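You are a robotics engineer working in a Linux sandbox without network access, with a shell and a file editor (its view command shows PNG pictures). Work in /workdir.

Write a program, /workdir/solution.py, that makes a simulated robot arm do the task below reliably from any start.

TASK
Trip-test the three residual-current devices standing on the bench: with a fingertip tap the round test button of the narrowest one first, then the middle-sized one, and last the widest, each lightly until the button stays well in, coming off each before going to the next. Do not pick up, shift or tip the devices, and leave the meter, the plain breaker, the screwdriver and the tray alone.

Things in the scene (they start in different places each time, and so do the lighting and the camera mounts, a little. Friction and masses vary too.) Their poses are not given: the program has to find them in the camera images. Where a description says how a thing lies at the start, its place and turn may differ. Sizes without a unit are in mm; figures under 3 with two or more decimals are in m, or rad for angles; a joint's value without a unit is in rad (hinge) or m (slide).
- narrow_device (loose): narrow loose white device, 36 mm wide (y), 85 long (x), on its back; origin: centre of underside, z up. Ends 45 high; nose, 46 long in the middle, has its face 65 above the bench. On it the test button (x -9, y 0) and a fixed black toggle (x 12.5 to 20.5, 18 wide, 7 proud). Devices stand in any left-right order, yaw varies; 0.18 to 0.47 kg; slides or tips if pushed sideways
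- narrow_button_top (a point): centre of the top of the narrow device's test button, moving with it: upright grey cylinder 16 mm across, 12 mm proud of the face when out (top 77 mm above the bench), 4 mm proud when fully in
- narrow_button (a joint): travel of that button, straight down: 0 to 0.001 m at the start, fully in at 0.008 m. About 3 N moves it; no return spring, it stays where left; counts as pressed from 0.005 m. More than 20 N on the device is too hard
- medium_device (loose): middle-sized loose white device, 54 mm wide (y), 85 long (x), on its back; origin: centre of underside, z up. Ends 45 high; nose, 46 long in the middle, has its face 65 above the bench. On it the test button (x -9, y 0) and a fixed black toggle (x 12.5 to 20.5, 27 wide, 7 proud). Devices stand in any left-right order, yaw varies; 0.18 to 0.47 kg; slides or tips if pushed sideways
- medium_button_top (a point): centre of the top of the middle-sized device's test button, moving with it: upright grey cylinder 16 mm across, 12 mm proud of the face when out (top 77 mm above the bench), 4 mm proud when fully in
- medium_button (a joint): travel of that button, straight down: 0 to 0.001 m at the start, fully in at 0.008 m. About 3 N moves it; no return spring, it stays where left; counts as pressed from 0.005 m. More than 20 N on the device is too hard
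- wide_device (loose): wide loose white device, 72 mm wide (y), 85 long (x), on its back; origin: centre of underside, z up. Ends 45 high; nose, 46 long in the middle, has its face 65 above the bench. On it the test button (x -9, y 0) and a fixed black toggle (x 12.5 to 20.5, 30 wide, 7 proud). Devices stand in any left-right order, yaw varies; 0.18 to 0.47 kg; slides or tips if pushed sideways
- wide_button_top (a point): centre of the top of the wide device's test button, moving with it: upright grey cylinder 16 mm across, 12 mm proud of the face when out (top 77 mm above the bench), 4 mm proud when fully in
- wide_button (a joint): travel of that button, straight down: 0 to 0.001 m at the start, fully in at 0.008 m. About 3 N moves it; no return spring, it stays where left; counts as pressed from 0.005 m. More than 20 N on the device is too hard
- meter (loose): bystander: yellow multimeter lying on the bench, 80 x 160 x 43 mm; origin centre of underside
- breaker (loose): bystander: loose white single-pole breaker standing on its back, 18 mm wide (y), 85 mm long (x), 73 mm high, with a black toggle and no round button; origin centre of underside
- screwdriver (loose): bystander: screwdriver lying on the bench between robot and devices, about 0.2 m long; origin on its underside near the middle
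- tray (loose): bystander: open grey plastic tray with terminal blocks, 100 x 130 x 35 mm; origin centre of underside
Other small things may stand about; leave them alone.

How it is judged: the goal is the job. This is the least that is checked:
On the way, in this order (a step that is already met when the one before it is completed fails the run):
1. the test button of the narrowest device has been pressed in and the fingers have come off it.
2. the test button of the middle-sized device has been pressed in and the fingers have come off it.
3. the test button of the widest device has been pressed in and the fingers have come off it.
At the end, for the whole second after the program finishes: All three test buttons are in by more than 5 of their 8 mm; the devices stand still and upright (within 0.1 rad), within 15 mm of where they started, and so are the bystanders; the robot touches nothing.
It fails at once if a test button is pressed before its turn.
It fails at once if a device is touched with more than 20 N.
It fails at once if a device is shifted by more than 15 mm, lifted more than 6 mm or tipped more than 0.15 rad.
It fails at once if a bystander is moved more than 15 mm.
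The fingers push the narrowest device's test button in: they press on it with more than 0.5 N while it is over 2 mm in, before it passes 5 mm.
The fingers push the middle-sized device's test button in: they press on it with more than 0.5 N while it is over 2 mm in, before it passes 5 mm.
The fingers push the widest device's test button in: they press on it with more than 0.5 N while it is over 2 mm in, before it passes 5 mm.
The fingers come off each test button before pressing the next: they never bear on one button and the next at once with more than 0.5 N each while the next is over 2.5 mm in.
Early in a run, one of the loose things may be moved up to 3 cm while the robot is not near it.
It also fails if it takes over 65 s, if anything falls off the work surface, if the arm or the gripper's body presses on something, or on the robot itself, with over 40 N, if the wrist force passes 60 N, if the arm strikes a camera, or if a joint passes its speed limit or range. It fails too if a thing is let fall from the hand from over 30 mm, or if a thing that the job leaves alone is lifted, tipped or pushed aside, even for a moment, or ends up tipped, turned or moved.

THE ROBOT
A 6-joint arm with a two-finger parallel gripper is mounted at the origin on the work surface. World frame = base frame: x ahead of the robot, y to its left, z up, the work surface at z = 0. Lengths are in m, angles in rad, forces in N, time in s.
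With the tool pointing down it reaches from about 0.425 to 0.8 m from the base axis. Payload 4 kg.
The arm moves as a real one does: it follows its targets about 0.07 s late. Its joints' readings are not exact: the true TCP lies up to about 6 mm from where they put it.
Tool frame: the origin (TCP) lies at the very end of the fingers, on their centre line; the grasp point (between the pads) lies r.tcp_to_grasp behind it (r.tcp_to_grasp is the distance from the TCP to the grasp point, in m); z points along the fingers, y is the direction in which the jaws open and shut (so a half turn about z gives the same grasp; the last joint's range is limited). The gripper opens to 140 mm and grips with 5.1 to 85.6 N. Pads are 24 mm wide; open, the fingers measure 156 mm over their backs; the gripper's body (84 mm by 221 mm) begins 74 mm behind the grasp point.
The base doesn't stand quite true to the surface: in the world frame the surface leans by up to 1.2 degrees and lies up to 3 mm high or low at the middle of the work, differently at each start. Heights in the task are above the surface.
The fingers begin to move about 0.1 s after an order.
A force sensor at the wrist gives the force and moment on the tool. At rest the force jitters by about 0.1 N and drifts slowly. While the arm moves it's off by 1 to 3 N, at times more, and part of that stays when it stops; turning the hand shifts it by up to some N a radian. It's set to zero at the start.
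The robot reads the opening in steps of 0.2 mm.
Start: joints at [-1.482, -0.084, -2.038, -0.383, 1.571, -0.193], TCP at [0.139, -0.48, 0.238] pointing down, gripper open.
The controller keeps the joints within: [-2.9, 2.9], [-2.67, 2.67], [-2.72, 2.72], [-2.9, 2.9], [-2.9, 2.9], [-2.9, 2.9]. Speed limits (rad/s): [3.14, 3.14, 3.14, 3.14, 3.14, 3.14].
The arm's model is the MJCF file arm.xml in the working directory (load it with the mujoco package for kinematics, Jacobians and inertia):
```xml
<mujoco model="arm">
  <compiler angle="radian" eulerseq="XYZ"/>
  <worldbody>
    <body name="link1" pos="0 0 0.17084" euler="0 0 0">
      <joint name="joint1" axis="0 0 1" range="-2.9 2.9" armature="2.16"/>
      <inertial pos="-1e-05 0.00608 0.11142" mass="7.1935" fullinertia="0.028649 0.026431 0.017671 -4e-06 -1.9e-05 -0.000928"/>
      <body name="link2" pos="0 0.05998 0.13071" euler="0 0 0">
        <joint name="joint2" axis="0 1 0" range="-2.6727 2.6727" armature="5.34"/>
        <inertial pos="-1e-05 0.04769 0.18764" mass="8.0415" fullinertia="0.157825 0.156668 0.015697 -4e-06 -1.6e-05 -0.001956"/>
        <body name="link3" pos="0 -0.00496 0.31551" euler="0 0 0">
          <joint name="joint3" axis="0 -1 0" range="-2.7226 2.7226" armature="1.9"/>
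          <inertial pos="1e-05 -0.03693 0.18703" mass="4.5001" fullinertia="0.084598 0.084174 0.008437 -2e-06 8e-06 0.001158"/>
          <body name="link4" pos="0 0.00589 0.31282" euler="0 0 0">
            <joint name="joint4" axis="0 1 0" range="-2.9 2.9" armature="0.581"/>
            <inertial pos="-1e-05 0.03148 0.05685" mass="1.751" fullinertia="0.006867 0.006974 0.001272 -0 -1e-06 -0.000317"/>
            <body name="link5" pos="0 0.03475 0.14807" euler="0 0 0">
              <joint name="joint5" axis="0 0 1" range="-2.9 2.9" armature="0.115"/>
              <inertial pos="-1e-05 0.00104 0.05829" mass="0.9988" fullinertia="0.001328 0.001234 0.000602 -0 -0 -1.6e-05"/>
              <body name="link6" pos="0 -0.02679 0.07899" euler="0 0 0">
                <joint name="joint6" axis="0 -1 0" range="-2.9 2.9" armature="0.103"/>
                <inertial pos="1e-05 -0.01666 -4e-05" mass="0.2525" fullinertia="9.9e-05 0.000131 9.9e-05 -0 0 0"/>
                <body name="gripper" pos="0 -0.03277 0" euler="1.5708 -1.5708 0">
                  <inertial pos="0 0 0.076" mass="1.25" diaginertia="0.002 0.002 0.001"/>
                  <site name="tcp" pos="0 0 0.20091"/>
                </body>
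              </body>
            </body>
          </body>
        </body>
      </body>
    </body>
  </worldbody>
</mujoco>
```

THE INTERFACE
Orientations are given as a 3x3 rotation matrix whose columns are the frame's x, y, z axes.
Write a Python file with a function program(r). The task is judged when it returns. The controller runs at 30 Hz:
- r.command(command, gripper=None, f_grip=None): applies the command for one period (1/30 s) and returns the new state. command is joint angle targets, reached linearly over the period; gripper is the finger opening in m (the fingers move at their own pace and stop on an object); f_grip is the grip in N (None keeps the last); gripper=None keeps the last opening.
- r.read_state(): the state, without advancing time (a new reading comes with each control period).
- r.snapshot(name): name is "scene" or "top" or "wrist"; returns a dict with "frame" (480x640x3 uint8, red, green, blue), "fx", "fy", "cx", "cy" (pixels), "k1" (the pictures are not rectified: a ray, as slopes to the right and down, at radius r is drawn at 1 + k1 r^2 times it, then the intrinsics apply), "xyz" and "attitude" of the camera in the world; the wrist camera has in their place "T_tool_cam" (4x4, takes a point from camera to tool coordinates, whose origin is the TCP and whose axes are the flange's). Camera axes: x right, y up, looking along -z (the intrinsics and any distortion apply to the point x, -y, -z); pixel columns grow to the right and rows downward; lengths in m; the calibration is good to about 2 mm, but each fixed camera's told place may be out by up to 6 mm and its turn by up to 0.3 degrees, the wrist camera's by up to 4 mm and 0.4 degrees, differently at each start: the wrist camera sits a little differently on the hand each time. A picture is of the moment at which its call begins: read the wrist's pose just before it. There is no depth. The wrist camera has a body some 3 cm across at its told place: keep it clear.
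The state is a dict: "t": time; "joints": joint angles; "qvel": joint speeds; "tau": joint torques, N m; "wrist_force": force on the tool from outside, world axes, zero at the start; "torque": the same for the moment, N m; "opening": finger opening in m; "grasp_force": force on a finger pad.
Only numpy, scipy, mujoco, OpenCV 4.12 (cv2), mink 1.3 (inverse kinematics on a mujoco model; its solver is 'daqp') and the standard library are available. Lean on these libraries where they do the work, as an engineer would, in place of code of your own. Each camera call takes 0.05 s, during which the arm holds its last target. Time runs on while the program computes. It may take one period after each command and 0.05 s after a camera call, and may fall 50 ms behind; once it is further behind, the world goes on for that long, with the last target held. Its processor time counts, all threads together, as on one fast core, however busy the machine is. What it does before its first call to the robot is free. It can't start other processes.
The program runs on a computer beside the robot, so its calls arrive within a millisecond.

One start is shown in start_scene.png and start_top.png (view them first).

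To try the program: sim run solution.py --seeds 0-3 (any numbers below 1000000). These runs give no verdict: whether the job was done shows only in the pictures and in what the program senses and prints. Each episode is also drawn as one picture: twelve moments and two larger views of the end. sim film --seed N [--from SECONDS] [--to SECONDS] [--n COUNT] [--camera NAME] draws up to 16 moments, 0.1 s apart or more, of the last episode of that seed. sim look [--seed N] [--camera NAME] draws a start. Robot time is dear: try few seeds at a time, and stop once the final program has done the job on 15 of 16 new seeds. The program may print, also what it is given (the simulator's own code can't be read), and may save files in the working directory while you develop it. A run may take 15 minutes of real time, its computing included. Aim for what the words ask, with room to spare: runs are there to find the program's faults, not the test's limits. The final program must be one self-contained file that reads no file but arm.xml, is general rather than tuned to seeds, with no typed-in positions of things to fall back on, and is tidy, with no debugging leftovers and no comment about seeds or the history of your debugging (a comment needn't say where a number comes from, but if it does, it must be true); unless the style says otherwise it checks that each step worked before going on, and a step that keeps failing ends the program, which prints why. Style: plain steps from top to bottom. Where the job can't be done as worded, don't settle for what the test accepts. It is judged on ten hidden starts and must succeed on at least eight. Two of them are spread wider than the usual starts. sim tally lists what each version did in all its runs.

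View /workdir/start_scene.png

View /workdir/start_top.png

```bash
cd /workdir; ls -la; sim --help; sim run --help; sim look --help; sim film --help; nproc
```

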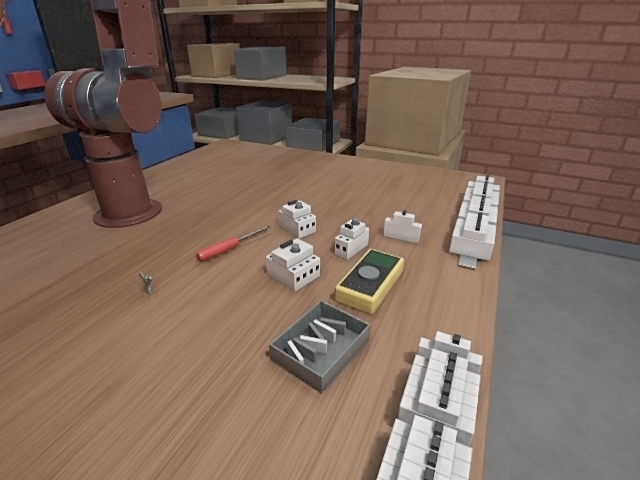

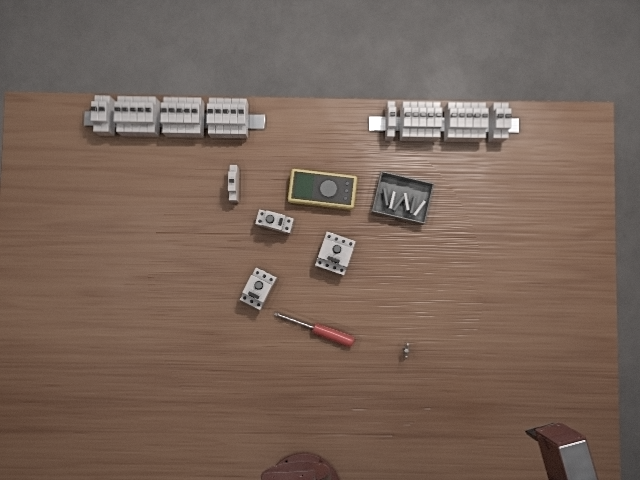

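```text
total 776
drwxr-xr-x  3 agent agent   4096 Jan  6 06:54 .
drwxr-xr-x 23 root  root    4096 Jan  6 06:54 ..
-rw-r--r--  1 agent agent   2104 Jan  1  1970 arm.xml
drwxr-xr-x  2 agent agent   4096 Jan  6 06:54 pics
-rw-r--r--  1 agent agent 417364 Jan  1  1970 start_scene.png
-rw-r--r--  1 agent agent 357092 Jan  1  1970 start_top.png
usage: sim [-h] {run,look,film,tally} ...

positional arguments:
  {run,look,film,tally}

options:
  -h, --help            show this help message and exit
usage: sim run [-h] [--seeds SEEDS] [--film] program

positional arguments:
  program

options:
  -h, --help     show this help message and exit
  --seeds SEEDS
  --film
usage: sim look [-h] [--seed SEED] [--camera CAMERA]

options:
  -h, --help       show this help message and exit
  --seed SEED
  --camera CAMERA
usage: sim film [-h] [--seed SEED] [--from START] [--to STOP] [--n N]
                [--camera CAMERA]

options:
  -h, --help       show this help message and exit
  --seed SEED
  --from START
  --to STOP
  --n N
  --camera CAMERA
4
```

```bash
cd /workdir; for s in 1 2 3 4 5 6; do sim look --seed $s --camera top; done; sim look --seed 1 --camera wrist; ls pics
cat > probe0.py <<'E'
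import numpy as np, cv2, pickle
def program(r):
    print(r.read_state(), r.tcp_to_grasp, [a for a in dir(r) if a[0]!='_'])
    for n in ('top','scene','wrist'):
        s=r.snapshot(n); print(n,{k:v for k,v in s.items() if k!='frame'})
E
sim run probe0.py --seeds 0
```

```text
picture: /workdir/pics/look_1.png
picture: /workdir/pics/look_2.png
picture: /workdir/pics/look_3.png
picture: /workdir/pics/look_4.png
picture: /workdir/pics/look_5.png
picture: /workdir/pics/look_6.png
picture: /workdir/pics/look_7.png
look_1.png
look_2.png
look_3.png
look_4.png
look_5.png
look_6.png
look_7.png
seed 0: ran (1.45 s)
  peaks (forces smoothed over 0.04 s; joint_speed as a share of its limit): {'wrist_N': 0.45, 'joint_speed': 0.0}
  printed:
    {'t': 0.0, 'joints': array([-1.48240054, -0.07933077, -2.04719212, -0.37867554,  1.57084425,
           -0.19250782]), 'qvel': array([-0.0005942 , -0.0023663 ,  0.00362429, -0.00297185, -0.00114773,
            0.00021899]), 'tau': array([-1.46595750e-01, -2.31552977e+01,  2.59329030e+01, -6.06230879e+00,
           -9.01908331e-03,  3.37122532e-03]), 'wrist_force': array([0., 0., 0.]), 'torque': array([-2.98052229e-05, -4.19369008e-04,  2.53680674e-04]), 'grasp_force': 0.0, 'opening': 0.14048000000000002} 0.0115 ['MotionError', 'command', 'read_state', 'snapshot', 'tcp_to_grasp']
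    top {'fx': 596.353044932413, 'fy': 596.353044932413, 'cx': 317.6494201511301, 'cy': 244.5125199131677, 'k1': 0.024162969789174198, 'xyz': array([ 0.49688029, -0.0320634 ,  1.43498242]), 'attitude': array([[ 0.01111718,  0.9981447 , -0.05986283],
           [-0.99986865,  0.01039036, -0.01243896],
           [-0.01179388,  0.05999325,  0.99812911]])}
    scene {'fx': 367.5308971352855, 'fy': 367.5308971352855, 'cx': 315.47969873462904, 'cy': 238.25986787433743, 'k1': -0.03021297102152111, 'xyz': array([ 0.88945713, -0.63436758,  0.4667297 ]), 'attitude': array([[ 0.88512325, -0.23744411,  0.40022135],
           [ 0.46527977,  0.43591665, -0.77038394],
           [ 0.00845998,  0.86809963,  0.4963179 ]])}
    wrist {'fx': 351.2617367572076, 'fy': 351.2617367572076, 'cx': 316.5738191171492, 'cy': 240.19196730362145, 'k1': -0.07046995492244246, 'T_tool_cam': array([[-9.25154921e-05,  9.66969497e-01,  2.54892101e-01,
             7.56707217e-02],
           [ 9.99999040e-01, -2.62863971e-04,  1.36017100e-03,
             6.34152331e-03],
           [ 1.38224582e-03,  2.54891983e-01, -9.66968545e-01,
            -1.80002308e-01],
           [ 0.00000000e+00,  0.00000000e+00,  0.00000000e+00,
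             1.00000000e+00]])}
1 run
```

```bash
cd /workdir; python3 -c "
import cv2,numpy as np
I=[cv2.imread(f'pics/look_{i}.png') for i in range(1,7)]
print(I[0].shape)
cv2.imwrite('m.png',np.vstack([np.hstack(I[:3]),np.hstack(I[3:])]))"
```

View /workdir/m.png

View /workdir/pics/look_7.png

```text
(480, 640, 3)
```

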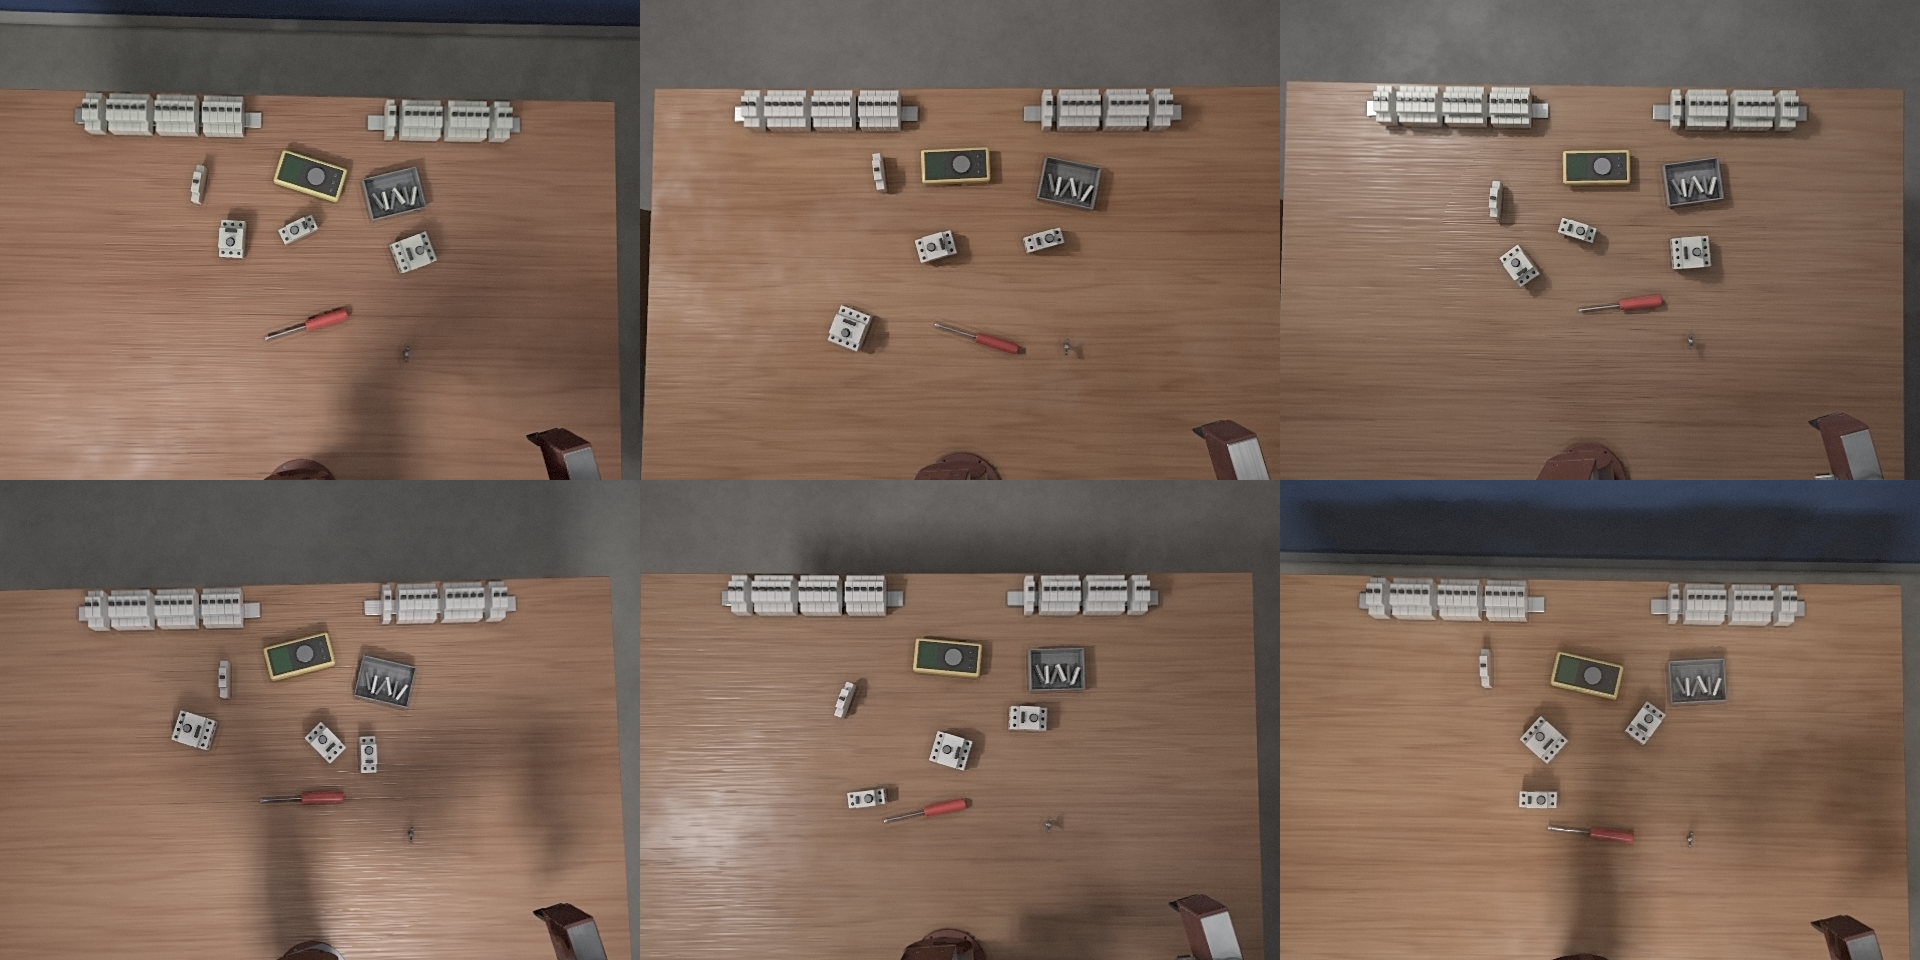

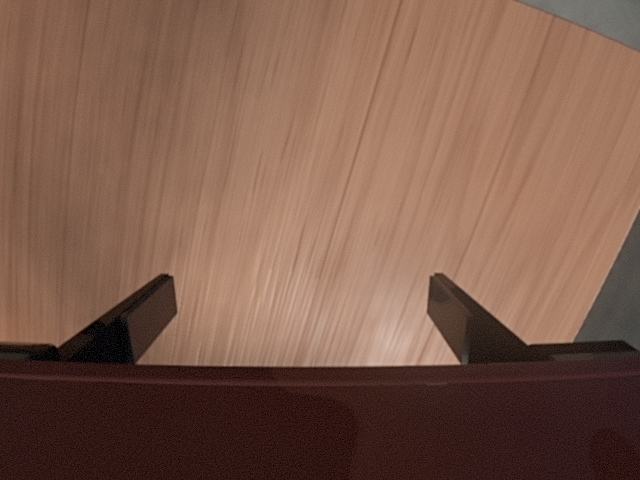

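```bash
cd /workdir; cat > k.py <<'E'
import mujoco, mink, numpy as np, time
np.set_printoptions(precision=3,suppress=True)
m=mujoco.MjModel.from_xml_path('arm.xml'); c=mink.Configuration(m)
q0=np.array([-1.482, -0.084, -2.038, -0.383, 1.571, -0.193]); c.update(q0)
print(c.get_transform_frame_to_world('tcp','site').as_matrix())
t=mink.FrameTask('tcp','site',1,1)
for yaw in (0,1.57,-1.57,3.1):
 for r,z in ((.3,.07),(.35,.07),(.425,.07),(.425,.2),(.6,.07),(.75,.15),(.8,.07),(.8,.15)):
  q=q0.copy(); q[0]=0; c.update(q)
  R=np.array([[np.cos(yaw),np.sin(yaw),0],[np.sin(yaw),-np.cos(yaw),0],[0,0,-1]])
  t.set_target(mink.SE3.from_rotation_and_translation(mink.SO3.from_matrix(R),np.array([r,0,z])))
  t0=time.time()
  for i in range(30): c.integrate_inplace(mink.solve_ik(c,[t],1,'daqp',1e-4),1)
  print(yaw,r,z,c.q,np.linalg.norm(t.compute_error(c)).round(5),round(time.time()-t0,4))
E
python3 k.py; python3 -c "
import cv2,numpy as np
a=cv2.imread('start_top.png')[150:320,210:380];b=cv2.imread('start_scene.png')[160:330,255:425]
cv2.imwrite('m.png',cv2.resize(np.hstack([a,b]),None,fx=5,fy=5,interpolation=cv2.INTER_CUBIC))"
```

View /workdir/m.png

```text
[[ 0.278 -0.961  0.     0.139]
 [-0.961 -0.278  0.    -0.48 ]
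 [-0.    -0.    -1.     0.238]
 [ 0.     0.     0.     1.   ]]
0 0.3 0.07 [-0.272 -0.231 -2.723 -0.902  1.567 -0.272] 0.06092 0.0046
0 0.35 0.07 [-0.265 -0.032 -2.723 -1.115  1.57  -0.265] 0.016 0.0039
0 0.425 0.07 [-0.227  0.166 -2.53  -1.125  1.571 -0.227] 0.0 0.0038
0 0.425 0.2 [-0.227 -0.293 -2.339 -0.475  1.571 -0.227] 0.0 0.0038
0 0.6 0.07 [-0.16   0.55  -1.896 -0.875  1.571 -0.16 ] 0.0 0.0038
0 0.75 0.15 [-0.128  0.793 -1.145 -0.367  1.571 -0.128] 0.0 0.0038
0 0.8 0.07 [-0.12   1.08  -0.884 -0.393  1.571 -0.12 ] 0.0 0.0037
0 0.8 0.15 [-0.12   0.978 -0.809 -0.217  1.571 -0.12 ] 0.0 0.0038
1.57 0.3 0.07 [-0.272 -0.231 -2.723 -0.902  1.567 -1.842] 0.06092 0.0038
1.57 0.35 0.07 [-0.265 -0.032 -2.723 -1.115  1.57  -1.835] 0.016 0.0039
1.57 0.425 0.07 [-0.227  0.166 -2.53  -1.125  1.571 -1.797] 0.0 0.0038
1.57 0.425 0.2 [-0.227 -0.293 -2.339 -0.475  1.571 -1.797] 0.0 0.0038
1.57 0.6 0.07 [-0.16   0.55  -1.896 -0.875  1.571 -1.73 ] 0.0 0.0038
1.57 0.75 0.15 [-0.128  0.793 -1.145 -0.367  1.571 -1.698] 0.0 0.0038
1.57 0.8 0.07 [-0.12   1.08  -0.884 -0.393  1.571 -1.69 ] 0.0 0.0038
1.57 0.8 0.15 [-0.12   0.978 -0.809 -0.217  1.571 -1.69 ] 0.0 0.0038
-1.57 0.3 0.07 [-0.272 -0.231 -2.723 -0.902  1.567  1.298] 0.06092 0.0039
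-1.57 0.35 0.07 [-0.265 -0.032 -2.723 -1.115  1.57   1.305] 0.016 0.0039
-1.57 0.425 0.07 [-0.227  0.166 -2.53  -1.125  1.571  1.343] 0.0 0.0038
-1.57 0.425 0.2 [-0.227 -0.293 -2.339 -0.475  1.571  1.343] 0.0 0.0038
-1.57 0.6 0.07 [-0.16   0.55  -1.896 -0.875  1.571  1.41 ] 0.0 0.0038
-1.57 0.75 0.15 [-0.128  0.793 -1.145 -0.367  1.571  1.442] 0.0 0.0039
-1.57 0.8 0.07 [-0.12   1.08  -0.884 -0.393  1.571  1.45 ] 0.0 0.0039
-1.57 0.8 0.15 [-0.12   0.978 -0.809 -0.217  1.571  1.45 ] 0.0 0.0038
3.1 0.3 0.07 [ 0.158 -0.187 -2.723 -0.947  1.536 -2.9  ] 0.15383 0.0039
3.1 0.35 0.07 [ 0.152 -0.012 -2.723 -1.137  1.535 -2.9  ] 0.15187 0.0039
3.1 0.425 0.07 [ 0.139  0.182 -2.506 -1.117  1.533 -2.9  ] 0.16154 0.0039
3.1 0.425 0.2 [ 0.139 -0.266 -2.32  -0.482  1.533 -2.9  ] 0.16154 0.0039
3.1 0.6 0.07 [ 0.11   0.559 -1.879 -0.865  1.531 -2.9  ] 0.18041 0.0039
3.1 0.75 0.15 [ 0.087  0.806 -1.122 -0.355  1.531 -2.9  ] 0.19239 0.0039
3.1 0.8 0.07 [ 0.081  1.094 -0.856 -0.376  1.532 -2.9  ] 0.19564 0.0039
3.1 0.8 0.15 [ 0.081  0.994 -0.779 -0.2    1.532 -2.9  ] 0.19564 0.0038
```

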